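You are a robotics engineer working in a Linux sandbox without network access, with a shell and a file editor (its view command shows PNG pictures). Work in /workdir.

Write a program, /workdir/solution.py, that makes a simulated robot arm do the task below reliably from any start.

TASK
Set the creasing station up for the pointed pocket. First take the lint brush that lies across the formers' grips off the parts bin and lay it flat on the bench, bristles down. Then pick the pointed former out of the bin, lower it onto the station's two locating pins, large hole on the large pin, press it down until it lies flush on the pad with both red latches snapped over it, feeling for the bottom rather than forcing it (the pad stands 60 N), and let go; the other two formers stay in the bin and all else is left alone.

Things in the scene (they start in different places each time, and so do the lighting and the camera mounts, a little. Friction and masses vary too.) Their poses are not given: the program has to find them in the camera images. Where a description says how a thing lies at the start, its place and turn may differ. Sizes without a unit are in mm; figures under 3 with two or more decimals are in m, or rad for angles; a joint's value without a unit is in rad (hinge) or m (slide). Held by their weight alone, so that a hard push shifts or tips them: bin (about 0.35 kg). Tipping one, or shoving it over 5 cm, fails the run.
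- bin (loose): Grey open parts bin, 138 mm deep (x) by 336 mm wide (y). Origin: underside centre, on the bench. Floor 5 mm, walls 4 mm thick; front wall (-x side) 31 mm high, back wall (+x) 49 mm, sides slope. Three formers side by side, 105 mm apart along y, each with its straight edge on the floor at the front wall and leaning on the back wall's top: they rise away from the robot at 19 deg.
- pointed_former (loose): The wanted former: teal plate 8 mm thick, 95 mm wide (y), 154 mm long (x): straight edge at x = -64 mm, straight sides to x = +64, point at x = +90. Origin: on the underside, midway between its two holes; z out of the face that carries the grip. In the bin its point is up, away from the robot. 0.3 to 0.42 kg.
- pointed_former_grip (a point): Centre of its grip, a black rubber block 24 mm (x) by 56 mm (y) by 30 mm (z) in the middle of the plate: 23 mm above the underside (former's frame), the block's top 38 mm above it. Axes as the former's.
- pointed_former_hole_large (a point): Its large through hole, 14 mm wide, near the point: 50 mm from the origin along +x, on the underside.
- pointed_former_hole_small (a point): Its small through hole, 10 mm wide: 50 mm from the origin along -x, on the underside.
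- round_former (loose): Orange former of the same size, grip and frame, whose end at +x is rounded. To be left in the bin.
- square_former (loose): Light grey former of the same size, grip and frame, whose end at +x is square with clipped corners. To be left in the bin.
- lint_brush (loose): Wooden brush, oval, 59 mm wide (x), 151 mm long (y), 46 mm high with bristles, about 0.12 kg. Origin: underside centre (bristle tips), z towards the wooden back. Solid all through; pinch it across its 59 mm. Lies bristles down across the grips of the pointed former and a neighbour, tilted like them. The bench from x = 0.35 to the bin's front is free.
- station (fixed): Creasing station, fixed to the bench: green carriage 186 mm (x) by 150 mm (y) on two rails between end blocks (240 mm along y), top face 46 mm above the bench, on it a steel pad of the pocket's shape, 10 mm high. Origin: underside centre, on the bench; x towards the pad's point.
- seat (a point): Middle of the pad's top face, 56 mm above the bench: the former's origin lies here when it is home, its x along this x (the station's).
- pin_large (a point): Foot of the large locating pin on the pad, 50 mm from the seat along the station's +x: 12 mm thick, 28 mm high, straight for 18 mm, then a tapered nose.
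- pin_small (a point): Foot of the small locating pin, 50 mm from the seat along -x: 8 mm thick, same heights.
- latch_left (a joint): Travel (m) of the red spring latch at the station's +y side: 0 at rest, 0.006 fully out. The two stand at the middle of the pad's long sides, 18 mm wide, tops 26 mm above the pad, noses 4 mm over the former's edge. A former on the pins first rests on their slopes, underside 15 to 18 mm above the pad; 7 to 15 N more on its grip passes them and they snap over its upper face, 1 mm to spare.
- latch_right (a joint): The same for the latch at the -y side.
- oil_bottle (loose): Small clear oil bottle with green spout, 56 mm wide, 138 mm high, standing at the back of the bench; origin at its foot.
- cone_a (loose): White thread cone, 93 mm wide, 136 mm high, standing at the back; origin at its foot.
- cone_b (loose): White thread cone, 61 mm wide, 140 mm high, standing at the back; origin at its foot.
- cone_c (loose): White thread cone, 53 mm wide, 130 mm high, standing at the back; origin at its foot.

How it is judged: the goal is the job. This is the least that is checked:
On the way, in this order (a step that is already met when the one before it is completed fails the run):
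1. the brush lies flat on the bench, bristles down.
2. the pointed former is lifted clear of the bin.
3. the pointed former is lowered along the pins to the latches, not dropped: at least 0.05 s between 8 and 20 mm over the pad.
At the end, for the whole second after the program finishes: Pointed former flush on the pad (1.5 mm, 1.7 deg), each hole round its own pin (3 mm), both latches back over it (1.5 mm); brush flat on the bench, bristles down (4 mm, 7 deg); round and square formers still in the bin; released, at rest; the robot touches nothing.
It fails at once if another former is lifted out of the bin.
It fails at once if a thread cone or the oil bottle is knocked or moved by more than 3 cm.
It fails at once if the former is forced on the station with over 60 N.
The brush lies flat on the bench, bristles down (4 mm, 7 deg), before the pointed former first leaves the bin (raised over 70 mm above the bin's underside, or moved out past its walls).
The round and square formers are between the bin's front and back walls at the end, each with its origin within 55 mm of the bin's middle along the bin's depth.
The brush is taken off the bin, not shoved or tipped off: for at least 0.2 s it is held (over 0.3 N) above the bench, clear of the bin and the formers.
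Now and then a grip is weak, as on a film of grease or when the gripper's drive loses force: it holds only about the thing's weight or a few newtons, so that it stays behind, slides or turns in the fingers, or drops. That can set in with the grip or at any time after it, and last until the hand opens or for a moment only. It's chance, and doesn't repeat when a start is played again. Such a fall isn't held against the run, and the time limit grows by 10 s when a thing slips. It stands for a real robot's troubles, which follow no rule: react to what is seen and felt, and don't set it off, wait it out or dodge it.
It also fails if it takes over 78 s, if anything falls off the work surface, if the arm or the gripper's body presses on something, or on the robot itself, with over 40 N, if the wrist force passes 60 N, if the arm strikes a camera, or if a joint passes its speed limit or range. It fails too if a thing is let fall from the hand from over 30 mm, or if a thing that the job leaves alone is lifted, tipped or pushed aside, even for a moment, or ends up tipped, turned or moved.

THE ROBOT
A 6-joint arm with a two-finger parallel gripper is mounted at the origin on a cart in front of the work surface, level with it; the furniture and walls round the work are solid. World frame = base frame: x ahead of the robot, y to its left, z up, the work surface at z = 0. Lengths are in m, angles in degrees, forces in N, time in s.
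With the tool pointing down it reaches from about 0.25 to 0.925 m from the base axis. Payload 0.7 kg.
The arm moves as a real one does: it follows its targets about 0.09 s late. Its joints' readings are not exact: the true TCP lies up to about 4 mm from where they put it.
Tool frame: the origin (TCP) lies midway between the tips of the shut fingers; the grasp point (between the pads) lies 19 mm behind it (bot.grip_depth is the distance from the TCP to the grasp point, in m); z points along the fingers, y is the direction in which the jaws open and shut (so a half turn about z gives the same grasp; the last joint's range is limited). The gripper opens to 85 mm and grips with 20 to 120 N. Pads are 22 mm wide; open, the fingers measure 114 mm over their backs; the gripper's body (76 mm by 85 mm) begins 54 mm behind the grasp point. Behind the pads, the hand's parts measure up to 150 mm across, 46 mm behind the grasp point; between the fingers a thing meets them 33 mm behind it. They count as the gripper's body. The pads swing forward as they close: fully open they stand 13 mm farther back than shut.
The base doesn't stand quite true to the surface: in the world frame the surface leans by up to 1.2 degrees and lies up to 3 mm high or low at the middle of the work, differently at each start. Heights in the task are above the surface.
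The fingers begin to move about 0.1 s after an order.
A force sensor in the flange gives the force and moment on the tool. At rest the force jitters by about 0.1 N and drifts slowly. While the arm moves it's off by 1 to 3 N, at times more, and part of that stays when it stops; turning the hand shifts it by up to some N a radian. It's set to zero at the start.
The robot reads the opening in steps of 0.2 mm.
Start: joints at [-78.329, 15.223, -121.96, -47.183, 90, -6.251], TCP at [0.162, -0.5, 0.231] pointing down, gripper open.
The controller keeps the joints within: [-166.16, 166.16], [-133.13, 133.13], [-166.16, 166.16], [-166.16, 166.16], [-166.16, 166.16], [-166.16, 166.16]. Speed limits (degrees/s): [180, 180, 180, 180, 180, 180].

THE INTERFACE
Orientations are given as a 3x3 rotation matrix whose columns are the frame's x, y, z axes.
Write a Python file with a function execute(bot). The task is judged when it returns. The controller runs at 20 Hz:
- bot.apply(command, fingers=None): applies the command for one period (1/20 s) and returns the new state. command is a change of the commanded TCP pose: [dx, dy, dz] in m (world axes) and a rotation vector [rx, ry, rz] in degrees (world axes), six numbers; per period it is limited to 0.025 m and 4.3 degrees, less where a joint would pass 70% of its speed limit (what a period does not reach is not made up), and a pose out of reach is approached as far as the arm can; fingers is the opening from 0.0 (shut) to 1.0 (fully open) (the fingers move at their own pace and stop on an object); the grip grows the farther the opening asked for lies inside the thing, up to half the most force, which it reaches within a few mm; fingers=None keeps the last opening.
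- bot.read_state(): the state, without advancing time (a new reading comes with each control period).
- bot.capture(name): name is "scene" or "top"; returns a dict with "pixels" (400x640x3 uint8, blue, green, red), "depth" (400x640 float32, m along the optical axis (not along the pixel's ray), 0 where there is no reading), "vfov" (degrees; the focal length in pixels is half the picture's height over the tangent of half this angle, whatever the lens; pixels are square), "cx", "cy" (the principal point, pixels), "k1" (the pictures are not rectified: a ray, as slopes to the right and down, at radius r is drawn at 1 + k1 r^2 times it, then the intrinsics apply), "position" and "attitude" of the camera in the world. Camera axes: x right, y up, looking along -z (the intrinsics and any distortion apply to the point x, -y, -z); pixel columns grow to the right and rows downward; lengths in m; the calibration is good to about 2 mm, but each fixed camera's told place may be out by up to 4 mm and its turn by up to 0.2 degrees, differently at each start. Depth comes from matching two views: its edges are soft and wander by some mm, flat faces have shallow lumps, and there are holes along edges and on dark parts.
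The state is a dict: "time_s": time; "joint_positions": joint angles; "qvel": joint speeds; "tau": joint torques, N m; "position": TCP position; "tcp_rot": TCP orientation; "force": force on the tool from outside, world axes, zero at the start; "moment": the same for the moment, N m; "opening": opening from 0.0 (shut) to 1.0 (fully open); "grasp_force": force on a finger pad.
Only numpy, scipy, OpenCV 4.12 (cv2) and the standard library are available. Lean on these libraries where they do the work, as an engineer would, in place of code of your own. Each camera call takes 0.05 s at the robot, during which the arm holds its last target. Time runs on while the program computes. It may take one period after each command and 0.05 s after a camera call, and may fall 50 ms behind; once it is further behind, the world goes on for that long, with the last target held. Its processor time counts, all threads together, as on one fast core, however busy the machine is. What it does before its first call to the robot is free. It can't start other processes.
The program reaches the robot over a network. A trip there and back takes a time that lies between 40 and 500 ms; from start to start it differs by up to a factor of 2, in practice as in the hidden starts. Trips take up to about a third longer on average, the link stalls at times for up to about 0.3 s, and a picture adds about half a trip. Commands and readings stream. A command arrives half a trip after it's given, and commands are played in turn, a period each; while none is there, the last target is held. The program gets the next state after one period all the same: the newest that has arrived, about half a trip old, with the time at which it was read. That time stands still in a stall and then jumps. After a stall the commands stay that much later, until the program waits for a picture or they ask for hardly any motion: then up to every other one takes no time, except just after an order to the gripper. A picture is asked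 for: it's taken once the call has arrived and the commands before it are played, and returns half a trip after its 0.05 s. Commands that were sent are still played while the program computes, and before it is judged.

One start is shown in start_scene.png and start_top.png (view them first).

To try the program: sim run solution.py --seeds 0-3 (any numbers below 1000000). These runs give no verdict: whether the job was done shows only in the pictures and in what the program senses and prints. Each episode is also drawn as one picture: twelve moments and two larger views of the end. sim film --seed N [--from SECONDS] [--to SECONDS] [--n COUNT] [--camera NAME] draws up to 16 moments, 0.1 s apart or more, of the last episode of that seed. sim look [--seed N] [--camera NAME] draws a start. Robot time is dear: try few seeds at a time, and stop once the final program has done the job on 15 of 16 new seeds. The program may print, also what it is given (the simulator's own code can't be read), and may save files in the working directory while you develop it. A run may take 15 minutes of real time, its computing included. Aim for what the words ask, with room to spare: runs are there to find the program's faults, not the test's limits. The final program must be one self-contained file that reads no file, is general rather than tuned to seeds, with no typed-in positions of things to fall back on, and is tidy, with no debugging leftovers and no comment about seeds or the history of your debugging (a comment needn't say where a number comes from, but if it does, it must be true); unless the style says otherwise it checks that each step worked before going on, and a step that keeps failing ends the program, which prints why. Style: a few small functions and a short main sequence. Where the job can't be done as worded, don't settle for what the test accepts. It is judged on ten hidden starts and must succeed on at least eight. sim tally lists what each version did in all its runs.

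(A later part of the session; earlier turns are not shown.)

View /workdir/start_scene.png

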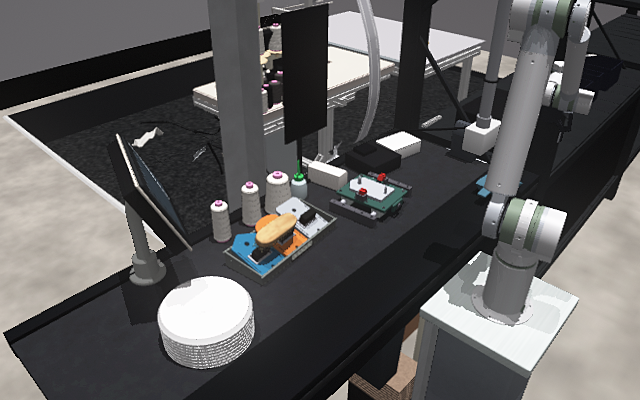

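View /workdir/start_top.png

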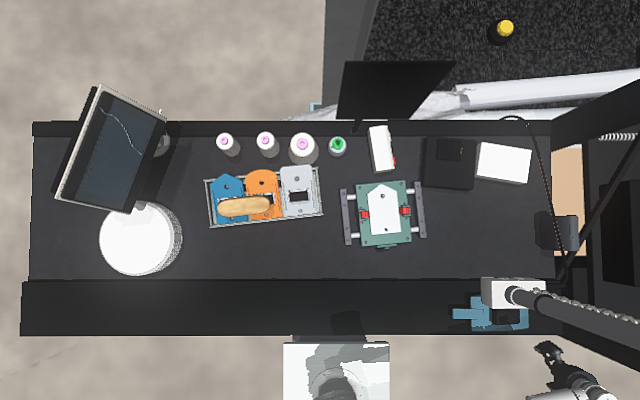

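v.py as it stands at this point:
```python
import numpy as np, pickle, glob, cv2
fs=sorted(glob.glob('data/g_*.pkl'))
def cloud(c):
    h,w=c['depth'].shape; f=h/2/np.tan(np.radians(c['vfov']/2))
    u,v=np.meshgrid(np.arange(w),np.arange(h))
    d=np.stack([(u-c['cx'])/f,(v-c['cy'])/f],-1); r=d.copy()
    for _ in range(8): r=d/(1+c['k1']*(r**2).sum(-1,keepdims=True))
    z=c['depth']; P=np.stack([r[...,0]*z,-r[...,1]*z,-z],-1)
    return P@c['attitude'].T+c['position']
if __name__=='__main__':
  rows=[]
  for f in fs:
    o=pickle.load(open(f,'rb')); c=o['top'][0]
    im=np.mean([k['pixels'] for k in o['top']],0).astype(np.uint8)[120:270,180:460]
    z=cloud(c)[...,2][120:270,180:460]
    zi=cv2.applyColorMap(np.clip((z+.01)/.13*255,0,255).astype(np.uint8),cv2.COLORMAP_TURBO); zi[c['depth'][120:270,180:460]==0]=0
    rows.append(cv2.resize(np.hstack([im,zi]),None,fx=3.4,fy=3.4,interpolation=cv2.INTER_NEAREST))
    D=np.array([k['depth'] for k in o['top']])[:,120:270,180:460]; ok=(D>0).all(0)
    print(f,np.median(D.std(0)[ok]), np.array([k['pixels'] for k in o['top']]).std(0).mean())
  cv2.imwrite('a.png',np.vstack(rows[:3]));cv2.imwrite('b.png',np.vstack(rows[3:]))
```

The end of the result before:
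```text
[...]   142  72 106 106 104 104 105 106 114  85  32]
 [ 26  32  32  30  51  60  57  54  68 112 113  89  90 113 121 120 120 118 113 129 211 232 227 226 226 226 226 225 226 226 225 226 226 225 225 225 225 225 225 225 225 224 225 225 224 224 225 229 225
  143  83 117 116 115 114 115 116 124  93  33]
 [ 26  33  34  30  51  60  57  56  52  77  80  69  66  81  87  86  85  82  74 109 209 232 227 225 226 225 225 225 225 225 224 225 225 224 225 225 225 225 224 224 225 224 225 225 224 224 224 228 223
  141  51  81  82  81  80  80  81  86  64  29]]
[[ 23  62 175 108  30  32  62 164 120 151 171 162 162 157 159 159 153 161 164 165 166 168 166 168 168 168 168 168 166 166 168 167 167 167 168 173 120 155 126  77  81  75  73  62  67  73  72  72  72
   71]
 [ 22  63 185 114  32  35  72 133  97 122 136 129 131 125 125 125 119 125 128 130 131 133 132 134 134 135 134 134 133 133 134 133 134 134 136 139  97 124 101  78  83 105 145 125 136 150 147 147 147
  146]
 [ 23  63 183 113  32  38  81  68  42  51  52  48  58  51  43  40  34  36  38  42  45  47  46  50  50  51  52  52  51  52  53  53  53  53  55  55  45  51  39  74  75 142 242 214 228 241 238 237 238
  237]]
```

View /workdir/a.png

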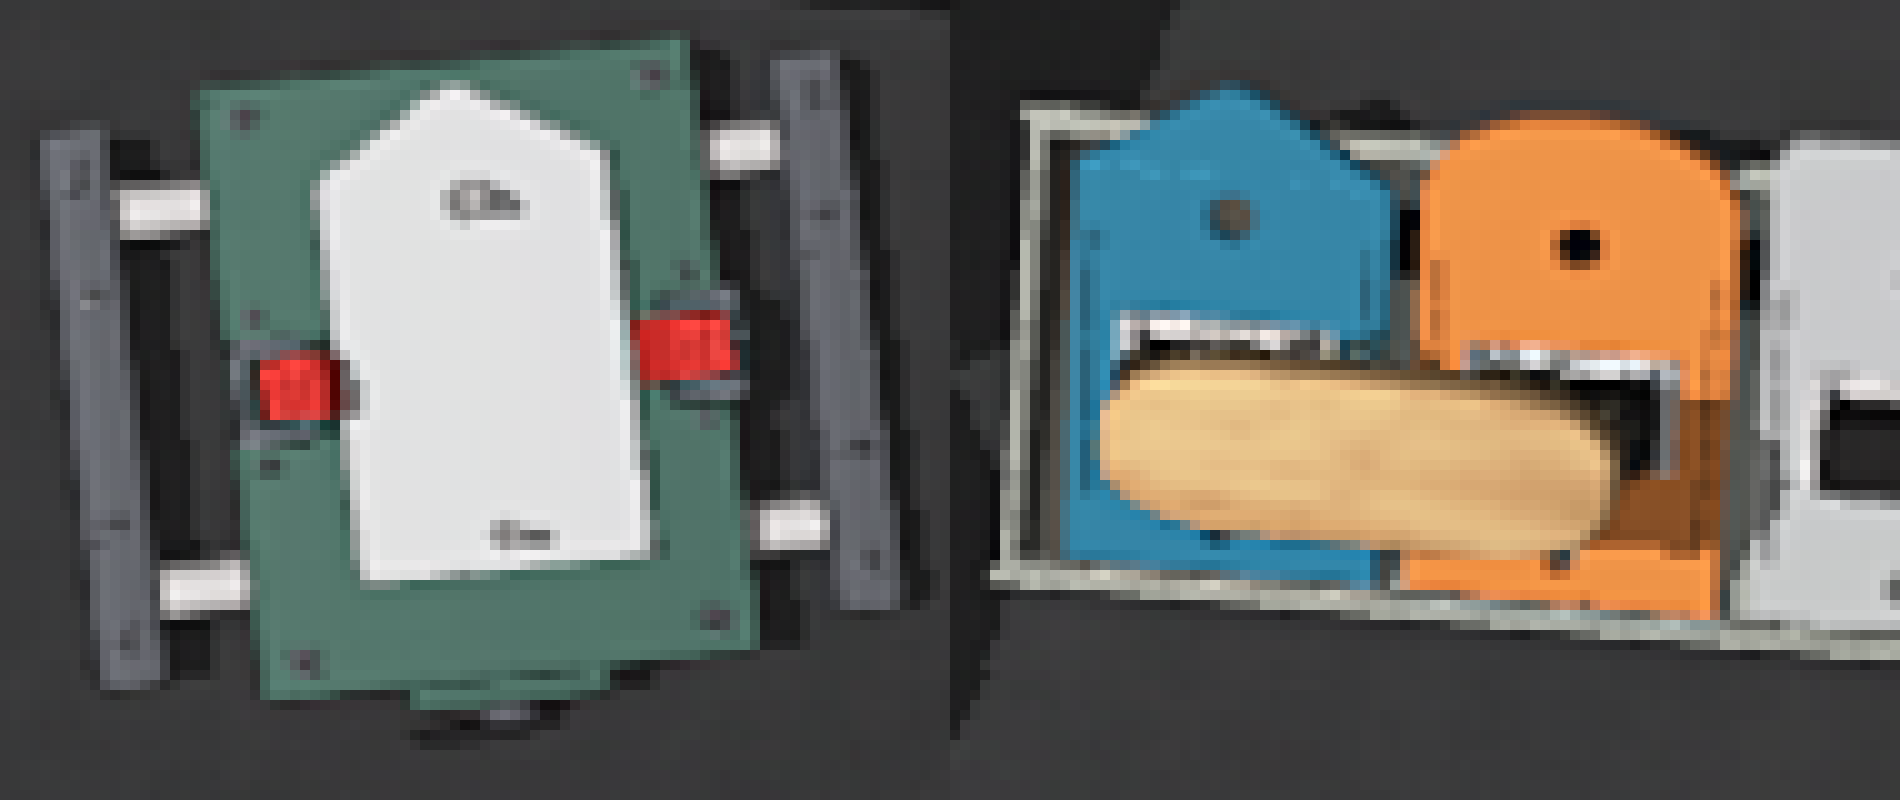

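```bash
cd /workdir; cat > p1.py <<'E'
"""Set the creasing station up for the pointed pocket.

Lay the lint brush on the bench, then carry the pointed former from the bin onto the
station's pins and press it home. Poses are 4x4 matrices in the world frame; lengths are in m.
"""
import cv2
import numpy as np
from scipy.optimize import least_squares
from scipy.spatial.transform import Rotation

# The former's plate and the station's pad share this outline (counter-clockwise).
OUTLINE = np.array([[-64, -47.5], [64, -47.5], [90, 0], [64, 47.5], [-64, 47.5]]) / 1000
PLATE_THICKNESS = 0.008
PAD_THICKNESS = 0.010
SEAT_HEIGHT = 0.056
BRUSH_HEIGHT = 0.046
BENCH_FRONT = 0.35

# Colour ranges (OpenCV HSV).
TEAL = (93, 110, 45), (106, 255, 255)
GREEN = (68, 35, 45), (90, 130, 230)
WOOD = (13, 60, 90), (28, 145, 255)
RED = (0, 150, 70), (6, 255, 255)
STEEL = (0, 0, 130), (180, 30, 255)


class Failure(Exception):
    """A step of the job did not work."""


# ---------------------------------------------------------------- geometry

def pose(position=(0, 0, 0), rotation=np.eye(3)):
    result = np.eye(4)
    result[:3, :3], result[:3, 3] = rotation, position
    return result


def twist(vector):
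    """The pose for a shift and a rotation vector (rad), six numbers."""
    return pose(vector[:3], Rotation.from_rotvec(vector[3:]).as_matrix())


def axes(z, x):
    """The rotation with this z axis whose x axis is nearest to x."""
    z = z / np.linalg.norm(z)
    y = np.cross(z, x)
    y /= np.linalg.norm(y)
    return np.column_stack([np.cross(y, z), y, z])


def transform(frame, points):
    return points @ frame[:3, :3].T + frame[:3, 3]


def local(frame, points):
    return (points - frame[:3, 3]) @ frame[:3, :3]


def fit_plane(points):
    """A frame on the dominant plane of the points, z upward."""
    centre = points.mean(axis=0)
    design = np.column_stack([points[:, :2] - centre[:2], np.ones(len(points))])
    a, b, z = least_squares(lambda p: design @ p - points[:, 2], [0, 0, np.median(points[:, 2])],
                            jac=lambda p: design.copy(), loss="cauchy", f_scale=0.003).x
    return pose([*centre[:2], z], axes(np.array([-a, -b, 1]), [1, 0, 0]))


# ---------------------------------------------------------------- vision

class View:
    """One picture, with its point cloud and its camera's corrected calibration."""

    def __init__(self, shot, shift=np.zeros(3), depth_scale=1.0):
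        height, width = shot["depth"].shape
        focal = height / 2 / np.tan(np.radians(shot["vfov"] / 2))
        self.matrix = np.array([[focal, 0, shot["cx"]], [0, focal, shot["cy"]], [0, 0, 1]])
        self.distortion = np.array([shot["k1"], 0, 0, 0])
        self.eye = shot["position"] + shift
        self.frame = pose(self.eye, shot["attitude"] * [1, -1, -1])
        self.pixels = shot["pixels"].astype(np.float32)
        self.hsv = cv2.cvtColor(shot["pixels"], cv2.COLOR_BGR2HSV)
        slopes = np.dstack(cv2.initInverseRectificationMap(
            self.matrix, self.distortion, np.eye(3), np.eye(3), (width, height), cv2.CV_32FC1))
        self.rays = np.dstack([slopes, np.ones((height, width))]) @ self.frame[:3, :3].T
        self.cloud = self.eye + self.rays * (shot["depth"] * depth_scale)[..., None]
        x, y, z = np.moveaxis(self.cloud, 2, 0)
        self.on_bench = (x > 0.25) & (x < 0.76) & (np.abs(y) < 0.48) & (np.abs(z - 0.1) < 0.13)

    def project(self, points):
        return cv2.projectPoints(local(self.frame, points), np.zeros(3), np.zeros(3),
                                 self.matrix, self.distortion)[0][:, 0]

    def on_plane(self, mask, plane):
        """Where the rays of the masked pixels meet the plane."""
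        rays, normal = self.rays[mask], plane[:3, 2]
        return self.eye + rays * ((plane[:3, 3] - self.eye) @ normal / (rays @ normal))[:, None]

    def mask(self, colour):
        return cv2.inRange(self.hsv, *colour) > 0

    def blob(self, mask, name):
        """The largest patch of the mask that lies over the bench."""
        mask = cv2.morphologyEx(mask.astype(np.uint8), cv2.MORPH_OPEN, np.ones((3, 3)))
        labels = cv2.connectedComponents(mask)[1]
        sizes = np.bincount(labels[self.on_bench & (labels > 0)], minlength=1)
        if sizes.max() < 150:
            raise Failure(f"cannot see the {name}")
        return labels == sizes.argmax()


def filled(mask):
    """The convex hull of a mask."""
    hull = cv2.convexHull(cv2.findNonZero(mask.astype(np.uint8)))
    return cv2.fillConvexPoly(np.zeros(mask.shape, np.uint8), hull, 1) > 0


def face_plane(view, mask):
    """The plane of a face, from the depth well inside its mask."""
    core = (cv2.erode(mask.astype(np.uint8), np.ones((5, 5))) > 0) & view.on_bench
    if core.sum() < 30:
        raise Failure("too little depth on a face")
    return fit_plane(view.cloud[core])


def rough_outline_pose(view, mask, plane):
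    """The frame on the plane in which OUTLINE covers the mask, to within a few mm."""
    points = local(plane, view.on_plane(mask, plane))[:, :2]
    centre, size, angle = cv2.minAreaRect(points.astype(np.float32))
    angle = np.radians(angle + 90 * (size[1] > size[0]))
    heading = np.array([np.cos(angle), np.sin(angle)])
    if (points.mean(axis=0) - centre) @ heading > 0:  # the pointed end has less area
        heading, angle = -heading, angle + np.pi
    origin = centre + heading * (max(size) / 2 - OUTLINE[:, 0].max() + 0.002)
    return plane @ twist([*origin, 0, 0, 0, angle])


def find_edges(view, frame, thickness, colour, reach):
    """Match the silhouette of a plate (top face at frame) to the rim of a colour, sub-pixel.

    Returns the matched model points, their pixels and the outward normals in the picture.
    """
    points, outward, along = [], [], []
    for start, end in zip(OUTLINE, np.roll(OUTLINE, -1, axis=0)):
        length = np.linalg.norm(end - start)
        tangent = np.append(end - start, 0) / length
        normal = np.cross(tangent, [0, 0, 1])
        side_in_sight = (local(frame, view.eye) - [*start, 0]) @ normal > 0
        for distance in np.arange(0.006, length - 0.005, 0.003):
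            points.append([*start, -thickness * side_in_sight] + distance * tangent)
            outward.append(normal)
            along.append(tangent)
    points = np.array(points)
    pixels, out, ahead = (view.project(transform(frame, points + 0.001 * np.array(step)))
                          for step in (0, outward, along))
    normals = (ahead - pixels)[:, ::-1] * [1, -1]
    normals *= np.sign(np.sum(normals * (out - pixels), axis=1))[:, None]
    normals /= np.linalg.norm(normals, axis=1)[:, None]

    def sample(image, offsets):
        at = (pixels[:, None] + offsets[..., None] * normals[:, None]).astype(np.float32)
        return cv2.remap(image, at[..., 0], at[..., 1], cv2.INTER_LINEAR)

    offsets = np.arange(-reach - 2, reach + 2.1, 0.25)
    inside = sample(colour(view).astype(np.float32), offsets[None])
    drop = np.array([inside[:, i - 8:i].mean(1) - inside[:, i + 1:i + 9].mean(1)
                     for i in range(8, len(offsets) - 8)])
    coarse = offsets[8:-8][drop.argmax(axis=0)]
    profile = sample(view.pixels, coarse[:, None] + np.linspace(-1.5, 1.5, 13))
    contrast = profile[:, 0] - profile[:, -1]
    strength = np.sum(contrast ** 2, axis=1) + 1e-6
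    share = np.einsum("nkc,nc->nk", profile - profile[:, -1:], contrast) / strength[:, None]
    edge = coarse - 1.5 + 0.25 * (share.clip(0, 1).sum(axis=1) - 0.5)
    good = (drop.max(axis=0) > 0.65) & (strength > 25 ** 2)
    return points[good], (pixels + edge[:, None] * normals)[good], normals[good]


def fit_outline(views, frame, thickness, colour, slack):
    """Refine a plate's top-face frame on its edges; slack is the expected error of each freedom."""
    def residuals(step):
        moved = frame @ twist(step * slack)
        misses = [np.sum((view.project(transform(moved, points)) - pixels) * normals, axis=1)
                  for view, (points, pixels, normals) in zip(views, edges) if len(points)]
        misses = np.concatenate(misses) / (reach / 8)
        return np.append(np.sign(misses) * np.sqrt(np.log1p(misses ** 2)), step)

    step = np.zeros(6)
    for reach in (5, 3, 2):
        edges = [find_edges(view, frame @ twist(step * slack), thickness, colour, reach)
                 for view in views]
        if sum(len(points) for points, _, _ in edges) < 50:
            raise Failure("too little of an outline is in sight")
        step = least_squares(residuals, step, method="lm", max_nfev=120).x
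    DBG.append((views,edges,frame @ twist(step * slack),residuals(step)))
    return frame @ twist(step * slack)
DBG=[]

class Eyes:
    """The two cameras, made to agree with each other on the bench and on the station's seat."""

    def __init__(self, bot):
        self.bot = bot
        shots = [bot.capture("top"), bot.capture("scene")]
        planes = []
        for view in map(View, shots):
            points = view.cloud[view.on_bench][::5]
            planes.append(fit_plane(points[(points[:, 0] > BENCH_FRONT) & (points[:, 2] < 0.025)]))
        middle = np.array([0.55, 0, 0])
        heights = [-local(plane, middle)[2] for plane in planes]
        self.bench = pose(middle + [0, 0, np.clip(heights[1] / 2, -0.003, 0.003)],
                          axes(planes[0][:3, 2] + planes[1][:3, 2], [1, 0, 0]))
        self.up = self.bench[:3, 2]
        self.scales = [(shot["position"][2] - self.bench[2, 3]) / (shot["position"][2] - height)
                       for shot, height in zip(shots, heights)]
        self.shifts = [np.zeros(3), np.zeros(3)]
        top, scene = self.views(shots)
        self.seat = self.find_seat(top)
        seen = fit_outline([scene], self.seat, PAD_THICKNESS, lambda view: view.mask(STEEL),
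                           np.array([0.01, 0.01, 0, 0, 0, 0]))
        self.shifts[1] = self.seat[:3, 3] - seen[:3, 3]

    def views(self, shots=None):
        shots = shots or [self.bot.capture("top"), self.bot.capture("scene")]
        return [View(*args) for args in zip(shots, self.shifts, self.scales)]

    def find_seat(self, top):
        carriage = filled(top.blob(cv2.morphologyEx(top.mask(GREEN).astype(np.uint8), cv2.MORPH_CLOSE, np.ones((11, 11))), "station"))
        pad = filled(top.blob(top.mask(STEEL) & carriage, "pad"))
        rough = rough_outline_pose(top, pad, self.bench @ pose([0, 0, SEAT_HEIGHT]))
        return fit_outline([top], rough, PAD_THICKNESS/2, lambda view: view.mask(STEEL),
                           np.array([0.01, 0.01, 0, 0, 0, 0.1]))

    def find_brush(self, top):
        """The brush's frame: origin under its bristles, y along its length."""
        back = top.blob(top.mask(WOOD), "brush")
        plane = face_plane(top, back)
        points = top.on_plane(back, plane)
        centre, directions = cv2.PCACompute(points, None)
        across = np.cross(directions[0], plane[:3, 2])
        return pose(centre[0], axes(plane[:3, 2], across * np.sign(across[0]))) @ pose([0, 0, -BRUSH_HEIGHT])

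    def find_former(self, views, guess=None):
        """The pointed former's frame, refined from a guess or else searched for."""
        if guess is None:
            plate = views[0].blob(views[0].mask(TEAL), "pointed former")
            face = rough_outline_pose(views[0], filled(plate), face_plane(views[0], plate))
        else:
            face = guess @ pose([0, 0, PLATE_THICKNESS])
        face = fit_outline(views, face, PLATE_THICKNESS, lambda view: view.mask(TEAL),
                           np.array([0.005, 0.005, 0.005, 0.02, 0.02, 0.05]))
        return face @ pose([0, 0, -PLATE_THICKNESS])
E
cat > t1.py <<'E'
from p1 import *
import pickle,glob,time
np.set_printoptions(linewidth=200,suppress=True,precision=2)
def sh(T): return np.r_[T[:3,3]*1e3,Rotation.from_matrix(T[:3,:3]).as_euler('ZYX',degrees=True)]
class B:
    def __init__(s,o,i): s.o=o;s.i=i
    def capture(s,n): return s.o[n][s.i]
def draw(d,k=0):
    v=d[0][k];p,px,n=d[1][k];c=v.project(d[2][None,:3,3])[0].astype(int)-[35,35]
    im=cv2.resize(v.pixels[c[1]:c[1]+70,c[0]:c[0]+70].astype(np.uint8),None,fx=7,fy=7,interpolation=cv2.INTER_CUBIC)
    f=lambda q:((q-c+.5)*7-.5)
    cv2.polylines(im,[f(v.project(transform(d[2],np.c_[OUTLINE,np.zeros(5)]))).round().astype(np.int32)],True,(0,255,255),1)
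    for q in f(px): cv2.circle(im,tuple(q.round().astype(int)),1,(255,0,255),-1)
    return im
def edge_stats(d):
    for v,(p,px,n) in zip(d[0],d[1]):
        if not len(p): continue
        r=np.sum((px-v.project(transform(d[2],p)))*n,1)
        g=[p[:,0]<-.0639,(p[:,1]<-.0474),(p[:,0]>.064)&(p[:,1]<0),(p[:,0]>.064)&(p[:,1]>0),p[:,1]>.0474]
        print('   edges',[(int(m.sum()),round(float(np.median(r[m])),2)) if m.any() else None for m in g])
if __name__=='__main__':
  ims=[]
  for f in sorted(glob.glob('data/g_*.pkl')):
    o=pickle.load(open(f,'rb')); DBG.clear(); t=time.process_time()
    e=Eyes(B(o,0)); t1=time.process_time()-t; v=e.views(); I=np.linalg.inv(e.bench)
    print(f,t1,'seat',sh(e.seat),'shift',e.shifts[1]*1e3); edge_stats(DBG[0]);edge_stats(DBG[1])
    print('  brush',sh(I@e.find_brush(v[0])))
    try:
        g=e.bench@pose([0,0,0]); 
    except Failure as x: print(x)
    ims.append(np.vstack([draw(DBG[0]),draw(DBG[1])]))
  cv2.imwrite('a.png',np.vstack([np.hstack(ims[:3]),np.hstack(ims[3:])]))
E
python3 t1.py
```

View /workdir/a.png

```text
data/g_489781.pkl 0.393852819 seat [ 549.86 -168.94   55.43    6.27   -1.22    0.11] shift [ 0.92 -3.11  0.01]
   edges [(27, -1.97), (39, -0.02), (15, -0.06), (15, -1.48), (32, -2.9)]
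   edges [None, (37, -0.06), (14, 0.73), (15, -0.25), None]
  brush [-38.54 286.24  62.56  -0.38 -20.05  -0.09]
data/g_493602.pkl 0.3546404699999999 seat [ 536.9  -145.45   53.97    8.83   -0.14    1.01] shift [-1.56  0.09  0.  ]
   edges [(27, -1.94), (38, -0.02), (15, -0.1), (15, -1.77), (33, -2.99)]
   edges [None, (35, -0.05), (12, 0.61), (15, -0.14), None]
  brush [ -6.67 287.71  62.33  -3.06 -20.73  -0.27]
data/g_497089.pkl 0.29297597899999994 seat [ 508.29 -177.3    51.97    4.28   -0.28    1.  ] shift [ -3.84 -12.73  -0.24]
   edges [(27, -2.03), (39, -0.03), (15, -0.02), (15, -1.47), (25, -2.82)]
   edges [(28, -0.02), (39, -0.04), (12, -1.71), None, (22, -1.49)]
  brush [-42.84 293.28  61.08  -7.08 -11.17  -1.76]
data/g_515736.pkl 0.3025205500000001 seat [ 536.51 -180.32   54.19   10.59   -0.2     0.67] shift [-0.52 -3.65 -0.05]
   edges [(27, -1.88), (39, -0.03), (15, -0.01), (15, -1.47), (32, -2.81)]
   edges [(24, -0.03), (39, 0.02), (12, -1.74), None, (1, -2.1)]
  brush [-17.77 305.02  63.62  -8.72 -20.34  -0.67]
data/g_535448.pkl 0.29921312600000016 seat [ 522.42 -170.05   59.62   10.26    0.69   -0.04] shift [-19.31   1.76   0.22]
   edges [(27, -2.13), (38, -0.01), (15, -0.04), (15, -1.45), (28, -2.94)]
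   edges [(24, 0.0), (39, -0.01), (11, -1.62), None, None]
  brush [ 16.39 256.32  61.62  -5.42 -14.78  -0.9 ]
data/g_540312.pkl 0.303825636 seat [ 554.3  -150.11   56.07   -5.24    0.92   -0.04] shift [ 1.81 -1.92 -0.03]
   edges [(27, -2.16), (38, -0.05), (15, 0.02), (15, -1.49), (24, -2.91)]
   edges [None, (36, -0.01), (12, 0.62), (14, -0.08), (1, -2.76)]
  brush [-48.03 269.69  63.89   8.02 -15.79   1.58]
```

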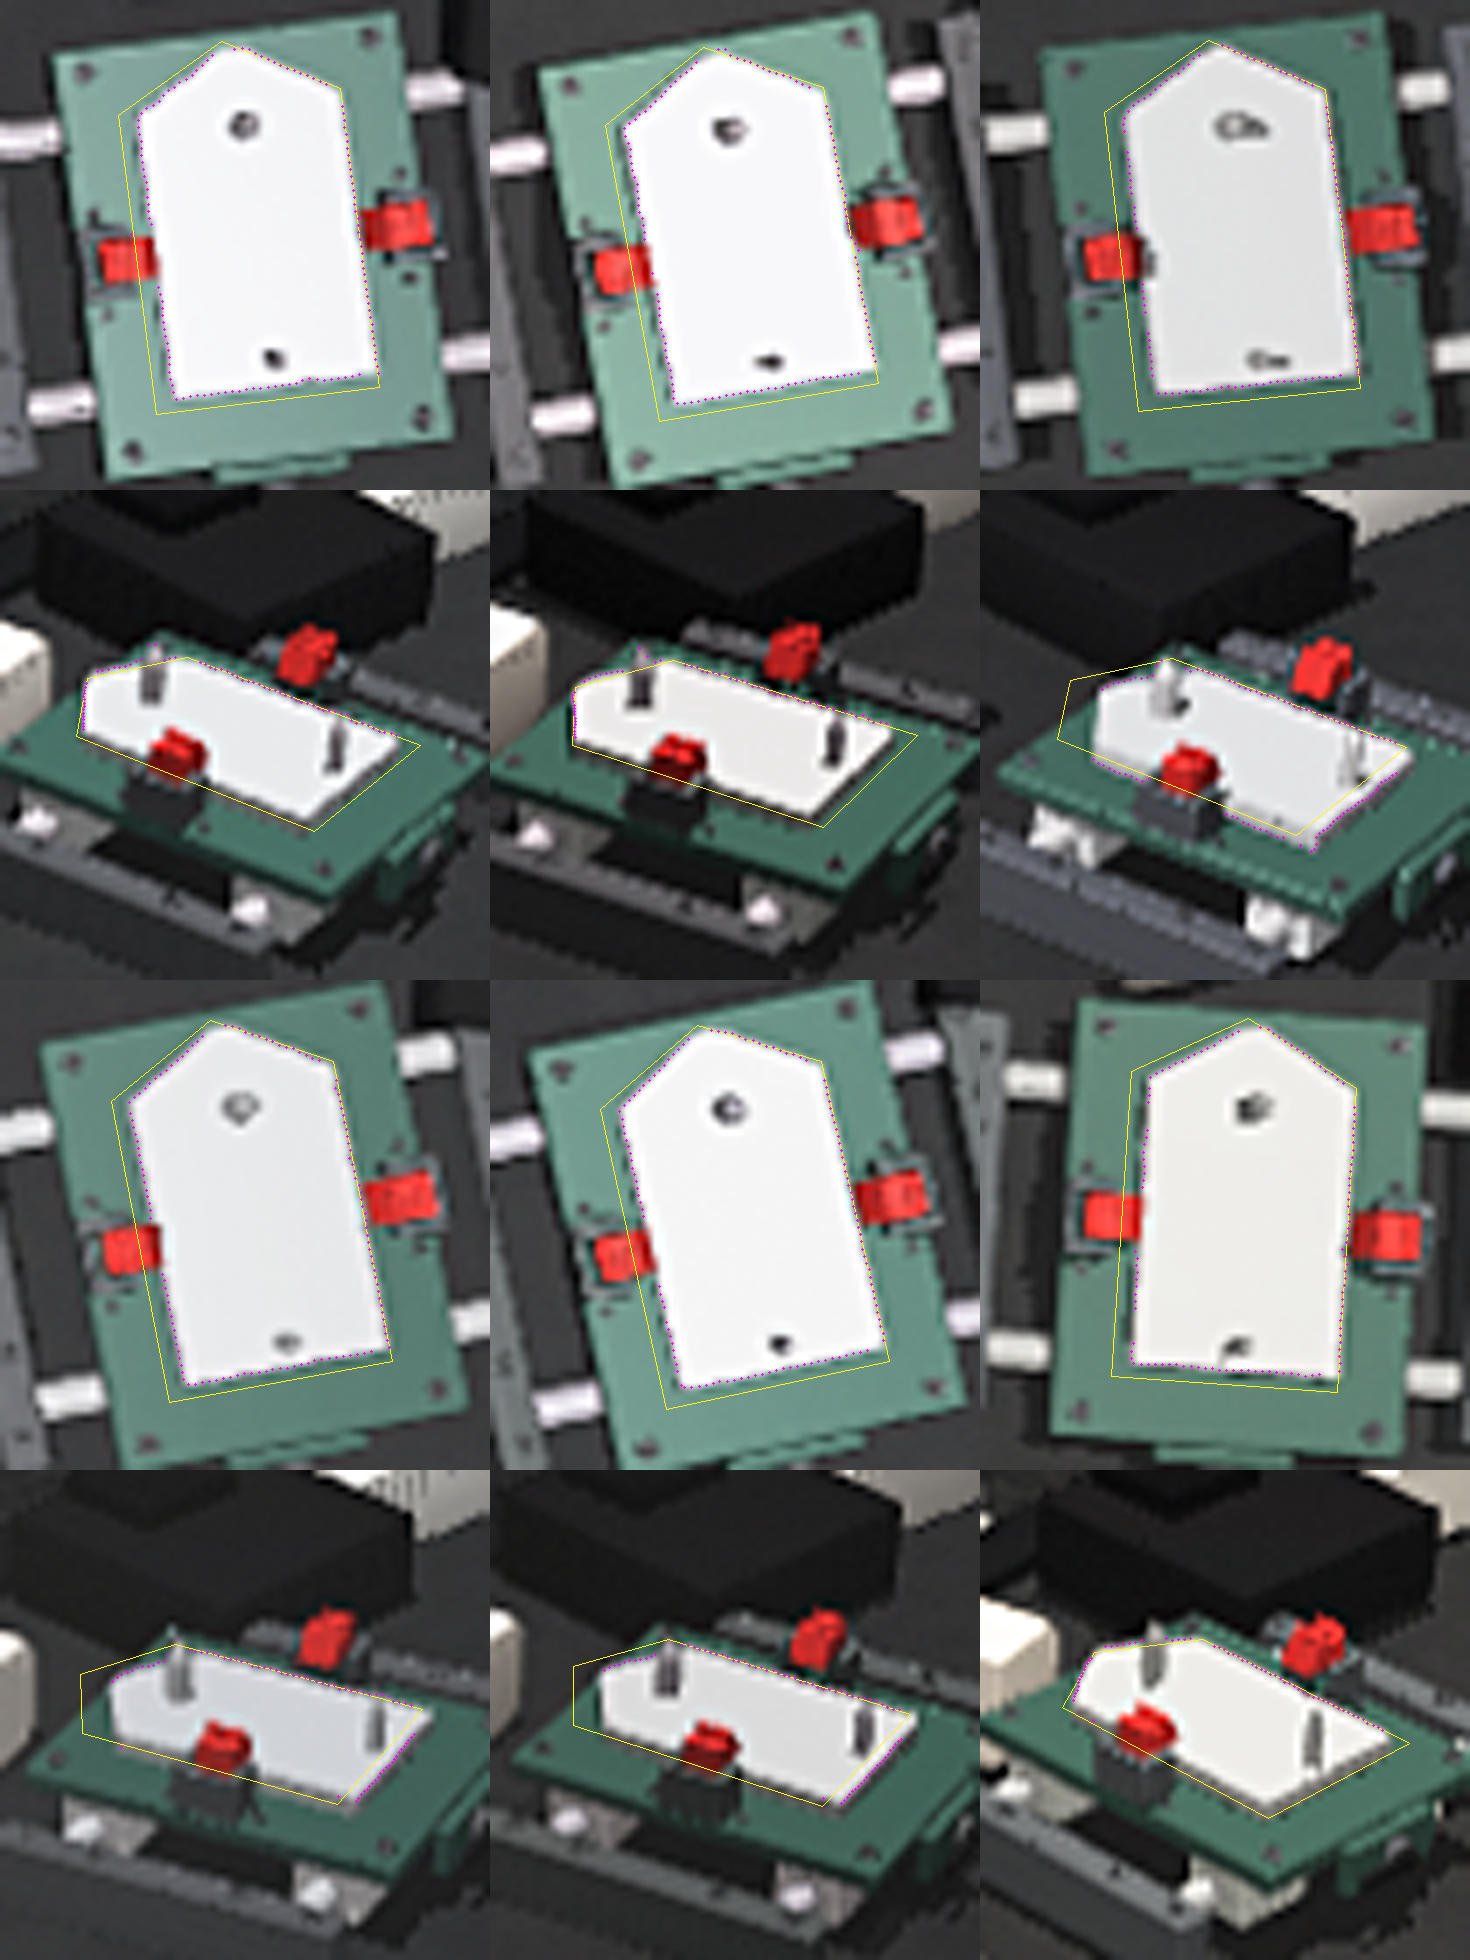

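```bash
cd /workdir; cat > t2.py <<'E'
import p1
from t1 import *
p1.OUTLINE[:]=np.array([[-60,-43.5],[61.6,-43.5],[85.4,0],[61.6,43.5],[-60,43.5]])/1000
acc=[];
for f in sorted(glob.glob('data/g_*.pkl')):
    o=pickle.load(open(f,'rb')); DBG.clear()
    e=Eyes(B(o,0)); e.shifts[1]*=0; v=e.views()
    s=fit_outline([v[1]],e.seat,.010,lambda w:~w.mask(GREEN),np.array([.01,.01,0,0,0,0]))
    for d in (DBG[0],DBG[-1]):
      for w,(p,px,n) in zip(d[0],d[1]):
        r=np.sum((px-w.project(transform(d[2],p)))*n,1)
        g=[p[:,0]<-.0599,(p[:,1]<-.0434),(p[:,0]>.062)&(p[:,1]<0),(p[:,0]>.062)&(p[:,1]>0),p[:,1]>.0434]
        print('   edges',[(int(m.sum()),round(float(np.median(r[m])),2)) if m.any() else None for m in g])
    print(sh(e.seat),(s-e.seat)[:3,3]*1e3)
    gx,gy=np.meshgrid(np.arange(-110,110,.25),np.arange(-90,90,.25))
    row=[]
    for z in (0.0,.02):
        q=v[0].project(transform(e.seat,np.c_[gx.ravel(),gy.ravel(),np.full(gx.size,z*1e3)]/1e3)).reshape(*gx.shape,2).astype(np.float32)
        row.append(cv2.remap(v[0].pixels,q[...,0],q[...,1],cv2.INTER_CUBIC))
    red=(row[1][...,2]-row[1][...,1]).clip(0)>90
    print('  latch',[(gx[m].mean().round(2),gy[m].min(),gy[m].max()) for m in (red&(gy>0),red&(gy<0))])
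    for x0 in(50,-50):
        w=(row[1][...,1][(abs(gx-20)<2)&(abs(gy)<2)].mean()-row[1][...,1]-10).clip(0)*(np.hypot(gx-x0,gy)<9)
        print('  pin',((w*gx).sum()/w.sum()).round(2),((w*gy).sum()/w.sum()).round(2))
    acc.append(np.hstack(row))
im=np.mean(acc,0).clip(0,255).astype(np.uint8)
for k in (0,880):
  for x in(-50,0,50): cv2.line(im,(k+(x+110)*4,0),(k+(x+110)*4,720),(0,255,255))
cv2.line(im,(0,360),(1760,360),(0,255,255))
cv2.imwrite('a.png',im)
E
python3 t2.py
```

View /workdir/a.png

```text
   edges [(26, 0.04), (37, -0.15), (13, -0.0), (13, 0.03), (37, -0.18)]
   edges [(26, -0.03), (26, 0.02), (7, 0.45), (8, -1.13), (24, 0.04)]
[ 552.27 -173.05   55.46    6.37   -1.22    0.1 ] [6.9  4.58 0.16]
  latch [(np.float64(0.64), np.float64(46.5), np.float64(69.75)), (np.float64(0.49), np.float64(-69.0), np.float64(-41.25))]
  pin 50.35 2.85
  pin -48.18 3.21
   edges [(26, -0.02), (37, -0.25), (13, -0.0), (13, 0.06), (37, -0.2)]
   edges [(26, -0.02), (22, 0.12), (7, -0.58), (9, -1.4), (24, 0.32)]
[ 539.31 -149.78   53.89    9.     -0.14    1.01] [10.48  2.96  0.05]
  latch [(np.float64(0.5), np.float64(46.25), np.float64(69.75)), (np.float64(0.39), np.float64(-68.75), np.float64(-41.25))]
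  pin 50.02 3.56
  pin -48.85 3.78
   edges [(26, 0.01), (37, -0.17), (13, 0.02), (13, 0.01), (37, -0.23)]
   edges [(26, -0.06), (23, -0.01), (5, -0.42), (10, -1.51), (22, -0.0)]
[ 510.62 -181.56   51.9     4.34   -0.28    1.  ] [-4.16 12.74  0.21]
  latch [(np.float64(0.24), np.float64(47.75), np.float64(69.5)), (np.float64(0.29), np.float64(-70.25), np.float64(-41.25))]
  pin 49.45 -0.37
  pin -49.69 -0.86
   edges [(26, 0.07), (37, -0.13), (13, 0.16), (13, 0.06), (37, -0.12)]
   edges [(26, -0.05), (22, 0.03), (8, -0.58), (13, -1.49), (22, 0.01)]
[ 538.94 -184.18   54.14   10.87   -0.21    0.67] [-6.66  2.41  0.02]
  latch [(np.float64(0.43), np.float64(46.5), np.float64(69.75)), (np.float64(0.47), np.float64(-69.75), np.float64(-41.25))]
  pin 49.56 2.5
  pin -49.16 2.72
   edges [(26, 0.01), (37, -0.17), (13, -0.02), (13, 0.04), (37, -0.2)]
   edges [(26, -0.06), (24, 0.01), (6, -0.64), (13, -1.24), (22, 0.05)]
[ 525.35 -174.05   59.59   10.3     0.69   -0.04] [12.34 -3.25 -0.13]
  latch [(np.float64(0.55), np.float64(46.75), np.float64(69.5)), (np.float64(0.42), np.float64(-68.75), np.float64(-41.0))]
  pin 50.17 3.1
  pin -48.83 3.34
   edges [(26, -0.02), (37, -0.19), (13, -0.02), (13, 0.02), (37, -0.19)]
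   edges [(26, -0.12), (26, -0.09), (4, -0.41), (7, -0.56), (21, -0.57)]
[ 556.15 -154.77   56.04   -5.13    0.92   -0.04] [ 4.6   1.49 -0.07]
  latch [(np.float64(-0.24), np.float64(46.0), np.float64(69.75)), (np.float64(-0.37), np.float64(-69.25), np.float64(-41.75))]
  pin 48.44 3.0
  pin -50.41 3.46
```

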